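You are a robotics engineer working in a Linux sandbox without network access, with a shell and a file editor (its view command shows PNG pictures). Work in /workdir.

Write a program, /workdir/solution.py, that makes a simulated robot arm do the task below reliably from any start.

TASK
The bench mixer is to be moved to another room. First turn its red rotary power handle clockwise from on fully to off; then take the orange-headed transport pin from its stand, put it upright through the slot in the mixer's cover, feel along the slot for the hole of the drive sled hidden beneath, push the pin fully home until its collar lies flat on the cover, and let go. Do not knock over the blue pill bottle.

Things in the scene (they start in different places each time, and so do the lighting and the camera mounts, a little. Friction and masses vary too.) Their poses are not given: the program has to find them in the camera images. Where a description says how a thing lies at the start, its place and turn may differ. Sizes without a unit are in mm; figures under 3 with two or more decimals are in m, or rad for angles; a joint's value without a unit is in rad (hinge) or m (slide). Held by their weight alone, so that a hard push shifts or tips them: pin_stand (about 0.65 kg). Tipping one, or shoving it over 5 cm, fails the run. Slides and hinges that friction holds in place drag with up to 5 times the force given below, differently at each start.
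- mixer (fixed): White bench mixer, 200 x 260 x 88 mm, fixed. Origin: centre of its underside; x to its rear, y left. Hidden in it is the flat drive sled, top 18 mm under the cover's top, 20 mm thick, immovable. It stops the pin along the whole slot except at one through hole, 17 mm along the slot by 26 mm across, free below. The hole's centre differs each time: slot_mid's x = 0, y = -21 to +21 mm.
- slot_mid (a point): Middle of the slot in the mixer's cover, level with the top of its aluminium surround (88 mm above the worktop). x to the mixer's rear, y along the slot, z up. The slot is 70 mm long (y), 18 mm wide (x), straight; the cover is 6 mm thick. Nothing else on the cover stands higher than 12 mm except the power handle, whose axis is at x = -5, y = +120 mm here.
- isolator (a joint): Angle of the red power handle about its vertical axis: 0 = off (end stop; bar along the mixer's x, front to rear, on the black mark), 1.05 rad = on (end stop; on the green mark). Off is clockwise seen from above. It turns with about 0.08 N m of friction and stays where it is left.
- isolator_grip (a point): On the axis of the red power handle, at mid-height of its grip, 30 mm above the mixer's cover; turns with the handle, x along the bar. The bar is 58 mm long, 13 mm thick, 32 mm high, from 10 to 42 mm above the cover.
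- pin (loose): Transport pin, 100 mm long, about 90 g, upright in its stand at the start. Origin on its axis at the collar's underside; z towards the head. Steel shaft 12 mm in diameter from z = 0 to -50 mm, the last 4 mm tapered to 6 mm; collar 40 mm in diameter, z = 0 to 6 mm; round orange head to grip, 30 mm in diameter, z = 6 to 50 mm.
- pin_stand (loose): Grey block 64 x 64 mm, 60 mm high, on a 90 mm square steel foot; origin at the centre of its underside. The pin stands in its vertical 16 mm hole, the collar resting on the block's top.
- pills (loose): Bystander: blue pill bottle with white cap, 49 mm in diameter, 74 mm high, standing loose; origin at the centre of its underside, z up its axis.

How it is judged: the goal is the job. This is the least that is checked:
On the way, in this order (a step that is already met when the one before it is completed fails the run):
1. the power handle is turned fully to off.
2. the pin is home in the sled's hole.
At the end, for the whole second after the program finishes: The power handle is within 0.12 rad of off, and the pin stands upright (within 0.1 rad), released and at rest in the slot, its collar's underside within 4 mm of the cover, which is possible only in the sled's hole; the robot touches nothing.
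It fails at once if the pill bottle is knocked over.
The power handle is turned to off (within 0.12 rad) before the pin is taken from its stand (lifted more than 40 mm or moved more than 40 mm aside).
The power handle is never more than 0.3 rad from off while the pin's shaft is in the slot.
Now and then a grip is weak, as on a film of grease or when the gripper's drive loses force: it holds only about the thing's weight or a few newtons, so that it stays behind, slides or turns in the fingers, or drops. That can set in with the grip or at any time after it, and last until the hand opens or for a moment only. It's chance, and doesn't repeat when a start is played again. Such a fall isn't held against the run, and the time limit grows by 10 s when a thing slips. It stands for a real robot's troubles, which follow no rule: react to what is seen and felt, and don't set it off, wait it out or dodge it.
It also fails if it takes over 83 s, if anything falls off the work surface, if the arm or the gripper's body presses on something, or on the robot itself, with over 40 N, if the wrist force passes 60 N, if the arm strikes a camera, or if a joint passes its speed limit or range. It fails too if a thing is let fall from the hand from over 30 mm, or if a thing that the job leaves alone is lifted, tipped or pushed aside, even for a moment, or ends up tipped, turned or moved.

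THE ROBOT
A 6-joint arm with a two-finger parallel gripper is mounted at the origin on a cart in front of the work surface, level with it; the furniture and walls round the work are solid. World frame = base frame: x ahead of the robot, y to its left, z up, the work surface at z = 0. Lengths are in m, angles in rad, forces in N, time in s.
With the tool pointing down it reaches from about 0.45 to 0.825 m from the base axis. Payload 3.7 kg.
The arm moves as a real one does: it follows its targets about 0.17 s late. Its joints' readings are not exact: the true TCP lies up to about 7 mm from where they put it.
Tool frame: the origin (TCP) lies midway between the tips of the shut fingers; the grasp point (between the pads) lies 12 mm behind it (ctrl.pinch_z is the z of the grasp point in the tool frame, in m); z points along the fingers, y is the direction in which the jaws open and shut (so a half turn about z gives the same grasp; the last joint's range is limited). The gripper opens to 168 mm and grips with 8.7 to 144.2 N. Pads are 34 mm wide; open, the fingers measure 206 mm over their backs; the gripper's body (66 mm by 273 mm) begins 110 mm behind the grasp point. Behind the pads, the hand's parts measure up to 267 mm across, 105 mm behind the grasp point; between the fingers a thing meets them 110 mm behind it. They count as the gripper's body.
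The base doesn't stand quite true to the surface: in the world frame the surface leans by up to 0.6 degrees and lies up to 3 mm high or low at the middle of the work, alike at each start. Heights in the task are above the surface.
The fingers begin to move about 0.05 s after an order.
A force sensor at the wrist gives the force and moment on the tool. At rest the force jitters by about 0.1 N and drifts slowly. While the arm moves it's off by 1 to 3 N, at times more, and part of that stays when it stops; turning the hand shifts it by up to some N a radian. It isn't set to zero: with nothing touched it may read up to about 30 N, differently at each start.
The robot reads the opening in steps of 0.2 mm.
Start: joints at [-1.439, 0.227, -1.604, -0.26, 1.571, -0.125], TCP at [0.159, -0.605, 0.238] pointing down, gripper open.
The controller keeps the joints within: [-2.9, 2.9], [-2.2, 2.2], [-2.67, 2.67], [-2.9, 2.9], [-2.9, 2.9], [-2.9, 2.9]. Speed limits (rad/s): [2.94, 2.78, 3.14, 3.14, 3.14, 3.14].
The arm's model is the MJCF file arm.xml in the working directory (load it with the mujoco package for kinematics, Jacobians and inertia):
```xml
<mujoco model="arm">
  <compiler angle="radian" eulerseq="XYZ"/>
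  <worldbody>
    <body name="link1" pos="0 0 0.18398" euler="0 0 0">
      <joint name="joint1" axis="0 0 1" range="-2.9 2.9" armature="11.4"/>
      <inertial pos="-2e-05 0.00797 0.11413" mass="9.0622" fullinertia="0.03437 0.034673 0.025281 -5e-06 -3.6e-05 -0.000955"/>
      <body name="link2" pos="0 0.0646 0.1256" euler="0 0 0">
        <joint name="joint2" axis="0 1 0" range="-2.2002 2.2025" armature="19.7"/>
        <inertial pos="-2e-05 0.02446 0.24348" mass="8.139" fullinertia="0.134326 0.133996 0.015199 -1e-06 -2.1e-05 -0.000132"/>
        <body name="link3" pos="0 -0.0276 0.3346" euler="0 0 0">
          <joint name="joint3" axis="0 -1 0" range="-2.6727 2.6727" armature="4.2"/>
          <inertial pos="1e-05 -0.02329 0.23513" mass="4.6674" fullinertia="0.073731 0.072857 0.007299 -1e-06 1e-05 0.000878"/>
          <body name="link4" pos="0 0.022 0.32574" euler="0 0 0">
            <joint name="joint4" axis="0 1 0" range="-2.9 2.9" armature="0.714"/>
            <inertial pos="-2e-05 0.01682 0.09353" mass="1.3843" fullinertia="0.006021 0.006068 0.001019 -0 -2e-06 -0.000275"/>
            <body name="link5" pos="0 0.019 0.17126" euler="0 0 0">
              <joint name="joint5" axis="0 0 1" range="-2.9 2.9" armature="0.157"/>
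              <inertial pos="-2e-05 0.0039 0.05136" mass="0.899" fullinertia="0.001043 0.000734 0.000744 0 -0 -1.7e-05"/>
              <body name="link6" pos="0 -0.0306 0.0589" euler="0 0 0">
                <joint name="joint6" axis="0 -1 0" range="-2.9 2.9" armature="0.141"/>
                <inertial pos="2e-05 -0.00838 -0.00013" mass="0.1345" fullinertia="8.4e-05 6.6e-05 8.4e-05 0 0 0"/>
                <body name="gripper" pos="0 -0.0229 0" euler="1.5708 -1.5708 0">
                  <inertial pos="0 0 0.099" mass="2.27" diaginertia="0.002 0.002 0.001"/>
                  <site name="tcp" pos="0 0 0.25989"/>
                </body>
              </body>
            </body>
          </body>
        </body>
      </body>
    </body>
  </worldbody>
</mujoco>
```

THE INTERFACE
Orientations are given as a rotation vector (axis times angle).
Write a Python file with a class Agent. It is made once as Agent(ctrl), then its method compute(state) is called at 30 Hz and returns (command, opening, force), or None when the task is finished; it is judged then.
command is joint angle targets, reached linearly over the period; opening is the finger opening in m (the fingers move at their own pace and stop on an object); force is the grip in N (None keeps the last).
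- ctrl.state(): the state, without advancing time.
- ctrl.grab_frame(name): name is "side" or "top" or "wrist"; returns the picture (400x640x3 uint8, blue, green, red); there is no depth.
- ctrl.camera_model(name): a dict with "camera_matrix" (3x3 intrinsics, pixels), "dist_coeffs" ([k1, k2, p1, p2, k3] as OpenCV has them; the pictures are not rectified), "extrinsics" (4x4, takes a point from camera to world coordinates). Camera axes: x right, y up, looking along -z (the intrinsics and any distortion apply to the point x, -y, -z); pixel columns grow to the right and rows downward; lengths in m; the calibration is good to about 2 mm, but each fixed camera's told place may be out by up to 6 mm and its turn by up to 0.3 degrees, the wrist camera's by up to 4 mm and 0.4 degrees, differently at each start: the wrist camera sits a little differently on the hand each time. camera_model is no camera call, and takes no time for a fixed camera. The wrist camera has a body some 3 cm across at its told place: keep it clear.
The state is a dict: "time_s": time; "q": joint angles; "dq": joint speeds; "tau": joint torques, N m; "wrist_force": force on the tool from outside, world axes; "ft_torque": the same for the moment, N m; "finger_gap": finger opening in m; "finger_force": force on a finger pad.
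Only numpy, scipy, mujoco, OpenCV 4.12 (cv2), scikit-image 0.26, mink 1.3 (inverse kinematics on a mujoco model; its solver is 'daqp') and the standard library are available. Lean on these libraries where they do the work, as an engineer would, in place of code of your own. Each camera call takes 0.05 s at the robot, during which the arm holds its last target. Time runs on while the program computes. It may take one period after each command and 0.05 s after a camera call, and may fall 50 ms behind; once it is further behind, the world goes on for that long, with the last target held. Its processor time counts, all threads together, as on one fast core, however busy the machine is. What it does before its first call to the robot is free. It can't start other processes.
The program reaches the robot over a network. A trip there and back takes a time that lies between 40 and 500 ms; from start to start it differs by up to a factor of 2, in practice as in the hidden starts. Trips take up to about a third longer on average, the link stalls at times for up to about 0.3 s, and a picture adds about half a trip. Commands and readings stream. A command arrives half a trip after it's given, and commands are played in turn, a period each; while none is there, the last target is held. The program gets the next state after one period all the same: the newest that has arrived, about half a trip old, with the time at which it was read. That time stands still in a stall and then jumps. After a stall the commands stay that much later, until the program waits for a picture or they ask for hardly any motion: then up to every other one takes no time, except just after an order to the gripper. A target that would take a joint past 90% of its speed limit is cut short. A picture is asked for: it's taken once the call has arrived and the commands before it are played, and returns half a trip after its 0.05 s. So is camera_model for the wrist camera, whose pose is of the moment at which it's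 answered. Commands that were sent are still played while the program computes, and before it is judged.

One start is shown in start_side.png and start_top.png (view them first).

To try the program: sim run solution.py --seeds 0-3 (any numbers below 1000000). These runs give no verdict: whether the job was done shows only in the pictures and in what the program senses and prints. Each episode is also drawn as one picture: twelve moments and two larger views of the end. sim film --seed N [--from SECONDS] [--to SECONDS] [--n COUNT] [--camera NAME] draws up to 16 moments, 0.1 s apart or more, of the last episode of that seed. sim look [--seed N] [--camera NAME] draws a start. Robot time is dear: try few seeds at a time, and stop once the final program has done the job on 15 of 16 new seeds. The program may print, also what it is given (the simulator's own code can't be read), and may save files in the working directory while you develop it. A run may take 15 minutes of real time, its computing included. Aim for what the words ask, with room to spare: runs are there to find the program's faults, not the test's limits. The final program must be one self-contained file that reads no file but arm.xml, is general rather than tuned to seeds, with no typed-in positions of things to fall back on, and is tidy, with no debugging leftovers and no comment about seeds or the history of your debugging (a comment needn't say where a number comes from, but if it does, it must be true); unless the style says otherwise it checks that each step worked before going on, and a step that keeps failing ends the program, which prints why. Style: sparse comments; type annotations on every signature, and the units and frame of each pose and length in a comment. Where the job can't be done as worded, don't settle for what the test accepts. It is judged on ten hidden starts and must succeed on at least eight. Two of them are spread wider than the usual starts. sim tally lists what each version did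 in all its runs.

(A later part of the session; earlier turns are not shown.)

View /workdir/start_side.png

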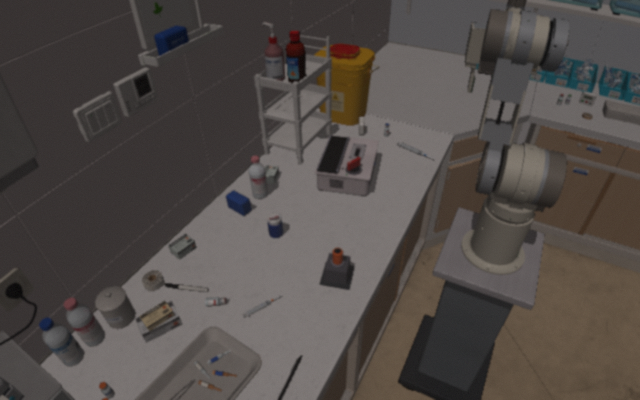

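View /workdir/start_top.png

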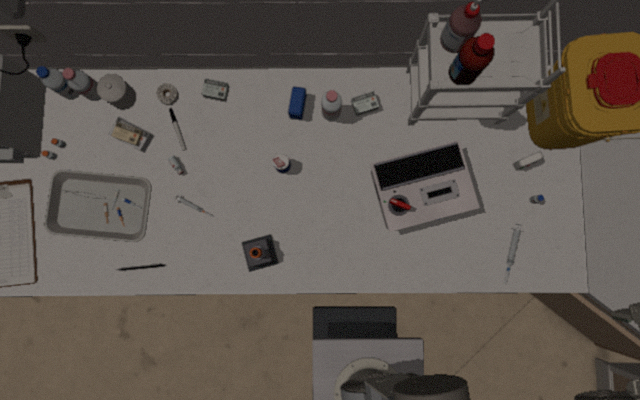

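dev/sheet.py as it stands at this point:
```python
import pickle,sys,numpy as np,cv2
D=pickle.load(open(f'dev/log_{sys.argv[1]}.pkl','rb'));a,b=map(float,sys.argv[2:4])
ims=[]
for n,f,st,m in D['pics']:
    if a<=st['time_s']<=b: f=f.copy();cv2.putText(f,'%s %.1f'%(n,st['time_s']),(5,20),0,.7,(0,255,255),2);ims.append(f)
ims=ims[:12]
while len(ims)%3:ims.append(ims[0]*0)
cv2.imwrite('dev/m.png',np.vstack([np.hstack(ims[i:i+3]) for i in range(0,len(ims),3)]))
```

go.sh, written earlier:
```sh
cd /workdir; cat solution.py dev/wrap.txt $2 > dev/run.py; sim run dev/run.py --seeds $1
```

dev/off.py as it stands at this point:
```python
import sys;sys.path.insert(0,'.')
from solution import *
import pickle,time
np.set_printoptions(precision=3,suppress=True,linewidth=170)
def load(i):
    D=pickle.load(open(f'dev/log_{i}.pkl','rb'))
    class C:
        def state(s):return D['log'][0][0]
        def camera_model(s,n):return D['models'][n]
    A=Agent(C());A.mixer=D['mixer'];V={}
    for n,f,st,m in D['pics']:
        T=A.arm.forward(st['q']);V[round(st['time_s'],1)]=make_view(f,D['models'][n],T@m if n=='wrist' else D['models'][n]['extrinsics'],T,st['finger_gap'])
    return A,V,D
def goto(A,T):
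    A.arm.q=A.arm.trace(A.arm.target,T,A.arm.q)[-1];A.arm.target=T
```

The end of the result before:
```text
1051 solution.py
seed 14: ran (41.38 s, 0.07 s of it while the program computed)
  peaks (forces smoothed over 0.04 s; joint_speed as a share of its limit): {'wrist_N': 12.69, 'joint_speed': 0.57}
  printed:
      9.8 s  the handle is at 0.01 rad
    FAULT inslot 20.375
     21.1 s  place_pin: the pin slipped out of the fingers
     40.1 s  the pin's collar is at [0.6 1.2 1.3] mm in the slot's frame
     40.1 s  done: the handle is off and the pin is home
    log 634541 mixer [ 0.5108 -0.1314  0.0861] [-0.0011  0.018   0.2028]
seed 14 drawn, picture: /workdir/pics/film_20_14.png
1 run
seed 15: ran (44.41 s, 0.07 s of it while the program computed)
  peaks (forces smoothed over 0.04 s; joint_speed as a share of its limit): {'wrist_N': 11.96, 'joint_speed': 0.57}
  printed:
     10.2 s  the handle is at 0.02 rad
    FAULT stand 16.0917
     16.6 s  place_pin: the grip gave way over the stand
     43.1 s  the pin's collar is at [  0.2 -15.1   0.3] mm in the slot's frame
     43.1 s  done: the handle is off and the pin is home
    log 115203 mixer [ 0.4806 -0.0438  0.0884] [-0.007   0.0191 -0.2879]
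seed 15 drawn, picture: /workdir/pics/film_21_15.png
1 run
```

```bash
cd /workdir; sim run solution.py --seeds 100-107
```

```text
seed 100: ran (32.56 s, 0.12 s of it while the program computed)
  peaks (forces smoothed over 0.04 s; joint_speed as a share of its limit): {'wrist_N': 15.9, 'joint_speed': 0.57}
  printed:
      9.9 s  the handle is at 0.00 rad
     31.2 s  the pin's collar is at [0.5 3.4 1. ] mm in the slot's frame
     31.2 s  done: the handle is off and the pin is home
seed 101: ran (33.91 s, 0.13 s of it while the program computed)
  peaks (forces smoothed over 0.04 s; joint_speed as a share of its limit): {'wrist_N': 12.7, 'joint_speed': 0.57}
  printed:
     10.1 s  the handle is at 0.01 rad
     32.6 s  the pin's collar is at [ 0.6 16.5 -0.9] mm in the slot's frame
     32.6 s  done: the handle is off and the pin is home
seed 102: ran (32.17 s, 0.12 s of it while the program computed)
  peaks (forces smoothed over 0.04 s; joint_speed as a share of its limit): {'wrist_N': 14.33, 'joint_speed': 0.57}
  printed:
     10.2 s  the handle is at 0.00 rad
     30.8 s  the pin's collar is at [-0.  -2.3 -1. ] mm in the slot's frame
     30.8 s  done: the handle is off and the pin is home
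seed 103: ran (43.37 s, 0.13 s of it while the program computed)
  peaks (forces smoothed over 0.04 s; joint_speed as a share of its limit): {'wrist_N': 16.08, 'joint_speed': 0.57}
  printed:
      9.9 s  the handle is at 0.01 rad
     17.9 s  place_pin: the grip gave way as the pin was lifted
     37.1 s  the pin's collar is at [ -0.7 -16.9   0.3] mm in the slot's frame
     42.0 s  the handle is at 0.01 rad
     42.0 s  done: the handle is off and the pin is home
seed 104: ran (32.97 s, 0.12 s of it while the program computed)
  peaks (forces smoothed over 0.04 s; joint_speed as a share of its limit): {'wrist_N': 11.44, 'joint_speed': 0.56}
  printed:
      9.9 s  the handle is at 0.00 rad
     31.6 s  the pin's collar is at [0.5 9.1 1. ] mm in the slot's frame
     31.6 s  done: the handle is off and the pin is home
seed 105: ran (30.17 s, 0.13 s of it while the program computed)
  peaks (forces smoothed over 0.04 s; joint_speed as a share of its limit): {'wrist_N': 13.53, 'joint_speed': 0.57}
  printed:
     10.0 s  the handle is at 0.00 rad
     28.9 s  the pin's collar is at [  0.3 -12.6  -0.2] mm in the slot's frame
     28.9 s  done: the handle is off and the pin is home
seed 106: ran (52.75 s, 0.12 s of it while the program computed)
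  peaks (forces smoothed over 0.04 s; joint_speed as a share of its limit): {'wrist_N': 13.18, 'joint_speed': 0.57}
  printed:
     10.3 s  switch_off: the handle is still 0.08 rad from off
     15.1 s  switch_off: the handle is still 0.08 rad from off
     20.0 s  the handle is at 0.01 rad
     26.9 s  place_pin: the grip gave way as the pin was lifted
     46.4 s  the pin's collar is at [  0.5 -16.9   0.1] mm in the slot's frame
     51.4 s  the handle is at 0.01 rad
     51.4 s  done: the handle is off and the pin is home
seed 107: ran (41.02 s, 0.12 s of it while the program computed)
  peaks (forces smoothed over 0.04 s; joint_speed as a share of its limit): {'wrist_N': 10.54, 'joint_speed': 0.57}
  printed:
      9.6 s  the handle is at 0.01 rad
     15.7 s  place_pin: the grip gave way over the stand
     39.7 s  the pin's collar is at [  0.2 -20.2  -1.8] mm in the slot's frame
     39.7 s  done: the handle is off and the pin is home
seed 100 drawn, picture: /workdir/pics/film_29_100.png
seed 101 drawn, picture: /workdir/pics/film_29_101.png
seed 102 drawn, picture: /workdir/pics/film_29_102.png
seed 103 drawn, picture: /workdir/pics/film_29_103.png
seed 104 drawn, picture: /workdir/pics/film_29_104.png
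seed 105 drawn, picture: /workdir/pics/film_29_105.png
seed 106 drawn, picture: /workdir/pics/film_29_106.png
seed 107 drawn, picture: /workdir/pics/film_29_107.png
8 run
```

```bash
cd /workdir; bash dev/go.sh 103,106 || true
```

```text
seed 103: ran (35.76 s, 0.13 s of it while the program computed)
  peaks (forces smoothed over 0.04 s; joint_speed as a share of its limit): {'wrist_N': 17.16, 'joint_speed': 0.57}
  printed:
      9.9 s  the handle is at 0.01 rad
     29.5 s  the pin's collar is at [ -0.8 -17.4  -0.1] mm in the slot's frame
     34.4 s  the handle is at 0.01 rad
     34.4 s  done: the handle is off and the pin is home
    log 865350 mixer [ 0.5602 -0.2295  0.0845] [-0.0007  0.02    0.2012]
seed 106: ran (63.2 s, 0.12 s of it while the program computed)
  peaks (forces smoothed over 0.04 s; joint_speed as a share of its limit): {'wrist_N': 45.65, 'joint_speed': 0.57}
  printed:
     10.3 s  switch_off: the handle is still 0.08 rad from off
     15.1 s  switch_off: the handle is still 0.08 rad from off
     20.0 s  the handle is at 0.01 rad
     45.0 s  place_pin: the tip found no hole along the slot
     51.9 s  place_pin: the pin does not go back into its stand
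     52.6 s  place_pin: the hand touched something on its way to [0.433 0.335 0.231]
     54.9 s  place_pin: the hand touched something on its way to [0.433 0.335 0.229]
     57.2 s  place_pin: the hand touched something on its way to [0.433 0.335 0.228]
     59.5 s  place_pin: the hand touched something on its way to [0.433 0.335 0.227]
     61.8 s  place_pin: the hand touched something on its way to [0.433 0.335 0.227]
     61.8 s  giving up: place_pin failed 7 times
    log 232261 mixer [ 0.4684 -0.1607  0.0871] [ 0.003   0.0155 -0.0362]
seed 103 drawn, picture: /workdir/pics/film_31_103.png
seed 106 drawn, picture: /workdir/pics/film_31_106.png
2 run
```

```bash
cd /workdir; cat > dev/t7.py <<'E'
from off import *
A,V,D=load(232261)
for st,q,o,d in [x for x in D['log'] if 24<x[0]['time_s']<53][::9]:
    T=A.in_slot(A.arm.forward(st['q']));print('%.1f gap %.1f ff %.1f'%(st['time_s'],st['finger_gap']*1e3,st['finger_force']),T[:3,3]*1e3,T[:3,2],(st['wrist_force']-D['log'][0][0]['wrist_force']).round(1))
E
sed -i 's/        def state(s)/        pinch_z=-.0115\n        def state(s)/' dev/off.py; python dev/t7.py; python dev/sheet.py 232261 9 53
```

View /workdir/dev/m.png

```text
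24.0 gap 48.1 ff 0.0 [-53.416 493.045  25.786] [-0.031 -0.002 -1.   ] [-0.2 -0.1  1. ]
24.3 gap 48.1 ff 0.0 [-55.007 492.856   2.133] [-0.034 -0.003 -0.999] [-0.3 -0.1 -0.2]
24.6 gap 48.1 ff 0.0 [-55.366 492.87   -8.902] [-0.033 -0.003 -0.999] [-0.4 -0.3  0.3]
24.9 gap 32.4 ff 0.0 [-54.978 493.129  -8.732] [-0.032 -0.002 -0.999] [-0.  -0.1  0.5]
25.2 gap 29.1 ff 60.0 [-55.746 492.681  -8.678] [-0.034 -0.004 -0.999] [ 0.1 -0.6 -1. ]
25.5 gap 29.1 ff 60.0 [-52.22  494.054  14.745] [-0.029 -0.001 -1.   ] [-0.1 -0.5  1.4]
26.0 gap 29.1 ff 60.0 [-52.699 493.119  15.547] [-0.033 -0.003 -0.999] [-0.2  0.  -0.6]
26.3 gap 29.1 ff 60.0 [-54.431 492.141  23.731] [-0.039 -0.007 -0.999] [-0.7 -1.3 -2.7]
26.6 gap 29.1 ff 60.0 [-53.202 493.635  88.18 ] [-0.032 -0.002 -0.999] [-0.2 -0.8 -0.3]
26.9 gap 29.1 ff 60.0 [-53.184 494.107 134.158] [-0.028  0.    -1.   ] [-0.   0.2  1.8]
27.2 gap 29.1 ff 60.0 [-43.476 477.565 134.55 ] [-0.033 -0.002 -0.999] [ 0.2  1.7 -0.1]
27.5 gap 29.1 ff 60.0 [-13.34  424.568 135.674] [-0.032  0.001 -1.   ] [-0.4  1.   0.2]
27.7 gap 29.1 ff 60.0 [  7.094 378.149 136.116] [-0.031  0.003 -1.   ] [ 0.4 -0.3 -1.2]
28.1 gap 29.1 ff 60.0 [ 34.805 275.872 136.535] [-0.03   0.008 -1.   ] [-1.6  4.8 -1.2]
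28.4 gap 29.1 ff 60.0 [ 41.953 168.776 137.325] [-0.027  0.012 -1.   ] [ 0.4 -2.9 -1.1]
28.7 gap 29.1 ff 60.0 [ 29.356  74.101 137.421] [-0.026  0.017 -1.   ] [ 1.9 -1.1  0.7]
29.0 gap 29.1 ff 60.0 [  9.702   8.977 137.325] [-0.025  0.02  -1.   ] [-0.2 -1.1 -0.2]
29.3 gap 29.1 ff 60.0 [ -1.741 -18.225 137.015] [-0.024  0.021 -0.999] [-0.  -1.5  0.7]
29.6 gap 29.1 ff 60.0 [ -1.594 -19.678 111.695] [-0.022  0.02  -1.   ] [ 0.  -1.   0.9]
29.9 gap 29.1 ff 60.0 [ -2.327 -19.292  84.964] [-0.027  0.023 -0.999] [ 0.3 -0.5 -0.7]
30.4 gap 29.1 ff 60.0 [ -1.605 -20.522  85.283] [-0.023  0.021 -1.   ] [ 0.2 -0.2  0. ]
30.7 gap 29.1 ff 60.0 [ -0.355 -20.99   80.598] [ 0.031  0.007 -0.999] [-0.5 -0.4 -0.1]
31.0 gap 29.1 ff 60.0 [  0.987 -21.034  81.01 ] [ 0.038  0.005 -0.999] [ 0.1 -0.4 -0.6]
31.3 gap 29.1 ff 60.0 [  1.013 -20.942  79.874] [ 0.039  0.006 -0.999] [ 0.2 -0.4 -0.3]
31.5 gap 29.1 ff 60.0 [  0.749 -20.753  75.417] [ 0.037  0.006 -0.999] [ 0.1 -0.6 -0. ]
31.9 gap 29.1 ff 60.0 [  1.918 -21.171  73.274] [ 0.041  0.005 -0.999] [-2.8  2.  13. ]
32.2 gap 29.1 ff 60.0 [  2.06  -21.22   73.278] [ 0.041  0.005 -0.999] [-3.1  2.1 13.5]
32.5 gap 29.1 ff 60.0 [  1.987 -21.19   73.224] [ 0.041  0.005 -0.999] [-3.4  1.5 15. ]
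32.8 gap 29.1 ff 60.0 [  1.56  -21.09   73.238] [ 0.04   0.005 -0.999] [-2.1  0.6 13.4]
33.1 gap 29.1 ff 60.0 [  1.253 -20.986  73.341] [ 0.04   0.006 -0.999] [-1.4 -0.6 10.1]
33.4 gap 29.1 ff 60.0 [  1.078 -20.921  73.429] [ 0.039  0.006 -0.999] [-1.3 -1.   7.9]
33.7 gap 29.1 ff 60.0 [  0.982 -20.878  73.478] [ 0.039  0.006 -0.999] [-1.  -0.8  6.9]
34.0 gap 29.1 ff 60.0 [  0.927 -20.852  73.507] [ 0.039  0.006 -0.999] [-0.6 -1.3  6.6]
34.3 gap 29.1 ff 60.0 [  0.891 -20.839  73.526] [ 0.039  0.006 -0.999] [-0.8 -1.2  6.3]
34.6 gap 29.1 ff 60.0 [  0.871 -20.828  73.54 ] [ 0.038  0.006 -0.999] [-0.6 -1.1  6.1]
34.9 gap 29.1 ff 60.0 [  0.858 -20.825  73.547] [ 0.038  0.006 -0.999] [-0.6 -1.4  5.9]
35.2 gap 29.1 ff 60.0 [  0.849 -20.82   73.549] [ 0.038  0.006 -0.999] [-0.5 -1.1  5.5]
35.5 gap 29.1 ff 60.0 [  0.848 -20.817  73.551] [ 0.038  0.006 -0.999] [-0.5 -1.4  5.6]
35.8 gap 29.1 ff 60.0 [  0.843 -20.816  73.552] [ 0.038  0.006 -0.999] [-0.4 -1.1  5.7]
36.1 gap 29.1 ff 60.0 [  0.825 -20.806  73.556] [ 0.038  0.006 -0.999] [-0.7 -1.3  5.7]
36.4 gap 29.1 ff 60.0 [  0.527 -20.623  73.665] [ 0.037  0.007 -0.999] [ 0.  -0.6  2.8]
36.7 gap 29.1 ff 60.0 [  0.527 -20.662  73.743] [ 0.037  0.007 -0.999] [-0.1 -0.1  2.1]
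37.0 gap 29.1 ff 60.0 [  0.485 -20.733  73.737] [ 0.037  0.007 -0.999] [ 0.1 -0.   2.1]
37.3 gap 29.1 ff 60.0 [  0.89  -21.102  74.098] [ 0.039  0.005 -0.999] [-0.4 -0.2 -0.1]
37.6 gap 29.1 ff 60.1 [  3.049 -22.088  73.124] [ 0.045  0.003 -0.999] [-5.7  3.9 26.7]
37.9 gap 29.1 ff 60.0 [  3.399 -22.292  73.161] [ 0.046  0.002 -0.999] [-5.6  3.3 27.4]
38.2 gap 29.1 ff 60.0 [  2.333 -21.967  73.249] [ 0.043  0.003 -0.999] [-3.3 -0.1 21.2]
38.5 gap 29.1 ff 60.0 [  1.562 -21.778  73.42 ] [ 0.041  0.003 -0.999] [-1.6 -0.9 13.6]
38.8 gap 29.1 ff 60.0 [  1.19  -21.675  73.527] [ 0.04   0.003 -0.999] [-0.6 -1.9 10.3]
39.1 gap 29.1 ff 60.0 [  0.969 -21.565  73.572] [ 0.04   0.004 -0.999] [ 0.  -1.6  8.4]
39.4 gap 29.1 ff 60.0 [  0.83  -21.48   73.581] [ 0.039  0.004 -0.999] [ 0.3 -1.5  7.6]
39.7 gap 29.1 ff 60.0 [  0.74  -21.431  73.588] [ 0.039  0.004 -0.999] [ 0.3 -1.4  7. ]
40.0 gap 29.1 ff 60.0 [  0.662 -21.379  73.567] [ 0.039  0.004 -0.999] [ 0.3 -1.2  6.5]
40.3 gap 29.1 ff 60.0 [  0.614 -21.359  73.572] [ 0.039  0.004 -0.999] [ 0.5 -1.5  6.5]
40.6 gap 29.1 ff 60.0 [  0.577 -21.334  73.573] [ 0.038  0.004 -0.999] [ 0.7 -1.   6. ]
40.9 gap 29.1 ff 60.0 [  0.56  -21.328  73.58 ] [ 0.038  0.004 -0.999] [ 0.5 -1.6  6. ]
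41.2 gap 29.1 ff 60.0 [  0.533 -21.308  73.56 ] [ 0.038  0.004 -0.999] [ 0.3 -1.1  5.8]
41.5 gap 29.1 ff 60.0 [  0.526 -21.304  73.559] [ 0.038  0.004 -0.999] [ 0.3 -1.   5.8]
41.8 gap 29.1 ff 60.0 [  0.52  -21.304  73.561] [ 0.038  0.004 -0.999] [ 0.3 -1.1  5.4]
42.1 gap 29.1 ff 60.0 [  0.52 -21.3   73.56] [ 0.038  0.004 -0.999] [ 0.5 -1.2  5.6]
42.4 gap 29.1 ff 60.0 [  0.521 -21.301  73.56 ] [ 0.038  0.004 -0.999] [ 0.5 -1.2  5.5]
42.7 gap 29.1 ff 60.0 [  0.519 -21.3    73.56 ] [ 0.038  0.004 -0.999] [ 0.5 -1.   5.6]
43.0 gap 29.1 ff 60.0 [  0.521 -21.304  73.561] [ 0.038  0.004 -0.999] [ 0.7 -1.1  5.5]
43.3 gap 29.1 ff 60.0 [  0.519 -21.301  73.56 ] [ 0.038  0.004 -0.999] [ 0.4 -1.   5.6]
43.6 gap 29.1 ff 60.0 [  0.519 -21.301  73.559] [ 0.038  0.004 -0.999] [ 0.5 -1.2  5.7]
43.9 gap 29.1 ff 60.0 [  0.521 -21.301  73.563] [ 0.038  0.004 -0.999] [ 0.4 -1.1  5.6]
44.2 gap 29.1 ff 60.0 [  0.52  -21.301  73.562] [ 0.038  0.004 -0.999] [ 0.5 -1.3  5.6]
44.5 gap 29.1 ff 60.0 [  0.52  -21.301  73.56 ] [ 0.038  0.004 -0.999] [ 0.4 -0.9  5.5]
44.8 gap 29.1 ff 60.0 [  0.521 -21.299  73.561] [ 0.038  0.004 -0.999] [ 0.8 -1.1  5.7]
45.2 gap 29.1 ff 60.0 [  0.521 -21.302  73.561] [ 0.038  0.004 -0.999] [ 0.3 -1.2  5.7]
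45.5 gap 29.1 ff 60.0 [ -1.61  -20.072  77.941] [ 0.031  0.009 -0.999] [-0.4 -0.6 -3.7]
45.8 gap 29.1 ff 60.0 [ -0.102 -21.145 125.878] [ 0.039  0.004 -0.999] [-1.2 -0.6  3.1]
46.1 gap 29.1 ff 60.0 [  0.835 -16.125 138.658] [ 0.037  0.006 -0.999] [-0.8 -1.8 -1.2]
46.4 gap 29.1 ff 60.0 [ 15.192  21.973 139.158] [ 0.033  0.007 -0.999] [-0.6 -1.1  0.8]
46.7 gap 29.1 ff 60.0 [ 33.176  94.902 139.209] [ 0.025  0.007 -1.   ] [-1.2 -1.2 -1.1]
47.0 gap 29.1 ff 60.0 [ 40.225 194.364 139.003] [ 0.015  0.006 -1.   ] [ 0.9 -0.3 -0.1]
47.3 gap 29.1 ff 60.0 [ 26.068 301.817 138.416] [ 0.004  0.004 -1.   ] [ 0.4 -1.6 -0.5]
47.6 gap 29.1 ff 60.0 [ -6.344 396.485 137.576] [-0.006  0.003 -1.   ] [ 0.1  0.2 -0.3]
47.9 gap 29.1 ff 60.0 [-41.819 462.26  136.791] [-0.014  0.003 -1.   ] [-0.9  0.7  0.2]
48.2 gap 29.1 ff 60.0 [-61.234 491.185 136.798] [-0.016  0.003 -1.   ] [-0.5  0.9 -0.1]
48.5 gap 29.1 ff 60.0 [-60.746 493.644 118.617] [-0.012  0.005 -1.   ] [-0.3 -0.7  1.1]
48.8 gap 29.1 ff 60.0 [-61.854 492.328  65.578] [-0.02   0.001 -1.   ] [ 0.5  0.2 -1.8]
49.1 gap 29.1 ff 60.0 [-60.867 493.338  58.734] [-0.015  0.004 -1.   ] [-0.3 -0.4 -0. ]
49.6 gap 29.1 ff 60.0 [-58.732 494.289  58.213] [ 0.018  0.013 -1.   ] [ 1.  -0.5  0.1]
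49.9 gap 29.1 ff 60.0 [-56.018 494.736  55.627] [ 0.187  0.052 -0.981] [-2.2 -0.4 -0.7]
50.2 gap 29.1 ff 60.0 [-53.725 494.798  57.186] [ 0.212  0.058 -0.976] [-0.2 -0.5 -0.5]
50.5 gap 29.1 ff 60.0 [-53.877 494.42   56.526] [ 0.212  0.057 -0.976] [-0.5 -0.4 -0.3]
50.8 gap 29.1 ff 60.0 [-53.976 494.247  51.905] [ 0.212  0.056 -0.976] [0.  0.1 0.2]
51.1 gap 29.1 ff 60.0 [-53.833 494.259  46.662] [ 0.212  0.057 -0.976] [-0.4 -0.2  0. ]
51.4 gap 29.1 ff 60.0 [-53.693 494.195  41.307] [ 0.212  0.057 -0.976] [-0.3 -0.1 -0.3]
51.7 gap 29.1 ff 60.0 [-51.338 495.44   40.066] [ 0.219  0.06  -0.974] [-5.5 -2.6 23.5]
52.3 gap 29.1 ff 60.0 [-51.41  495.413  39.98 ] [ 0.219  0.06  -0.974] [-2.4  0.9 20.4]
52.6 gap 29.1 ff 60.0 [-51.602 495.599  63.856] [ 0.222  0.062 -0.973] [-0.3 -1.5  8.4]
52.9 gap 29.1 ff 60.0 [-51.102 495.539  39.566] [ 0.218  0.06  -0.974] [-1.6  0.1 21.2]
```

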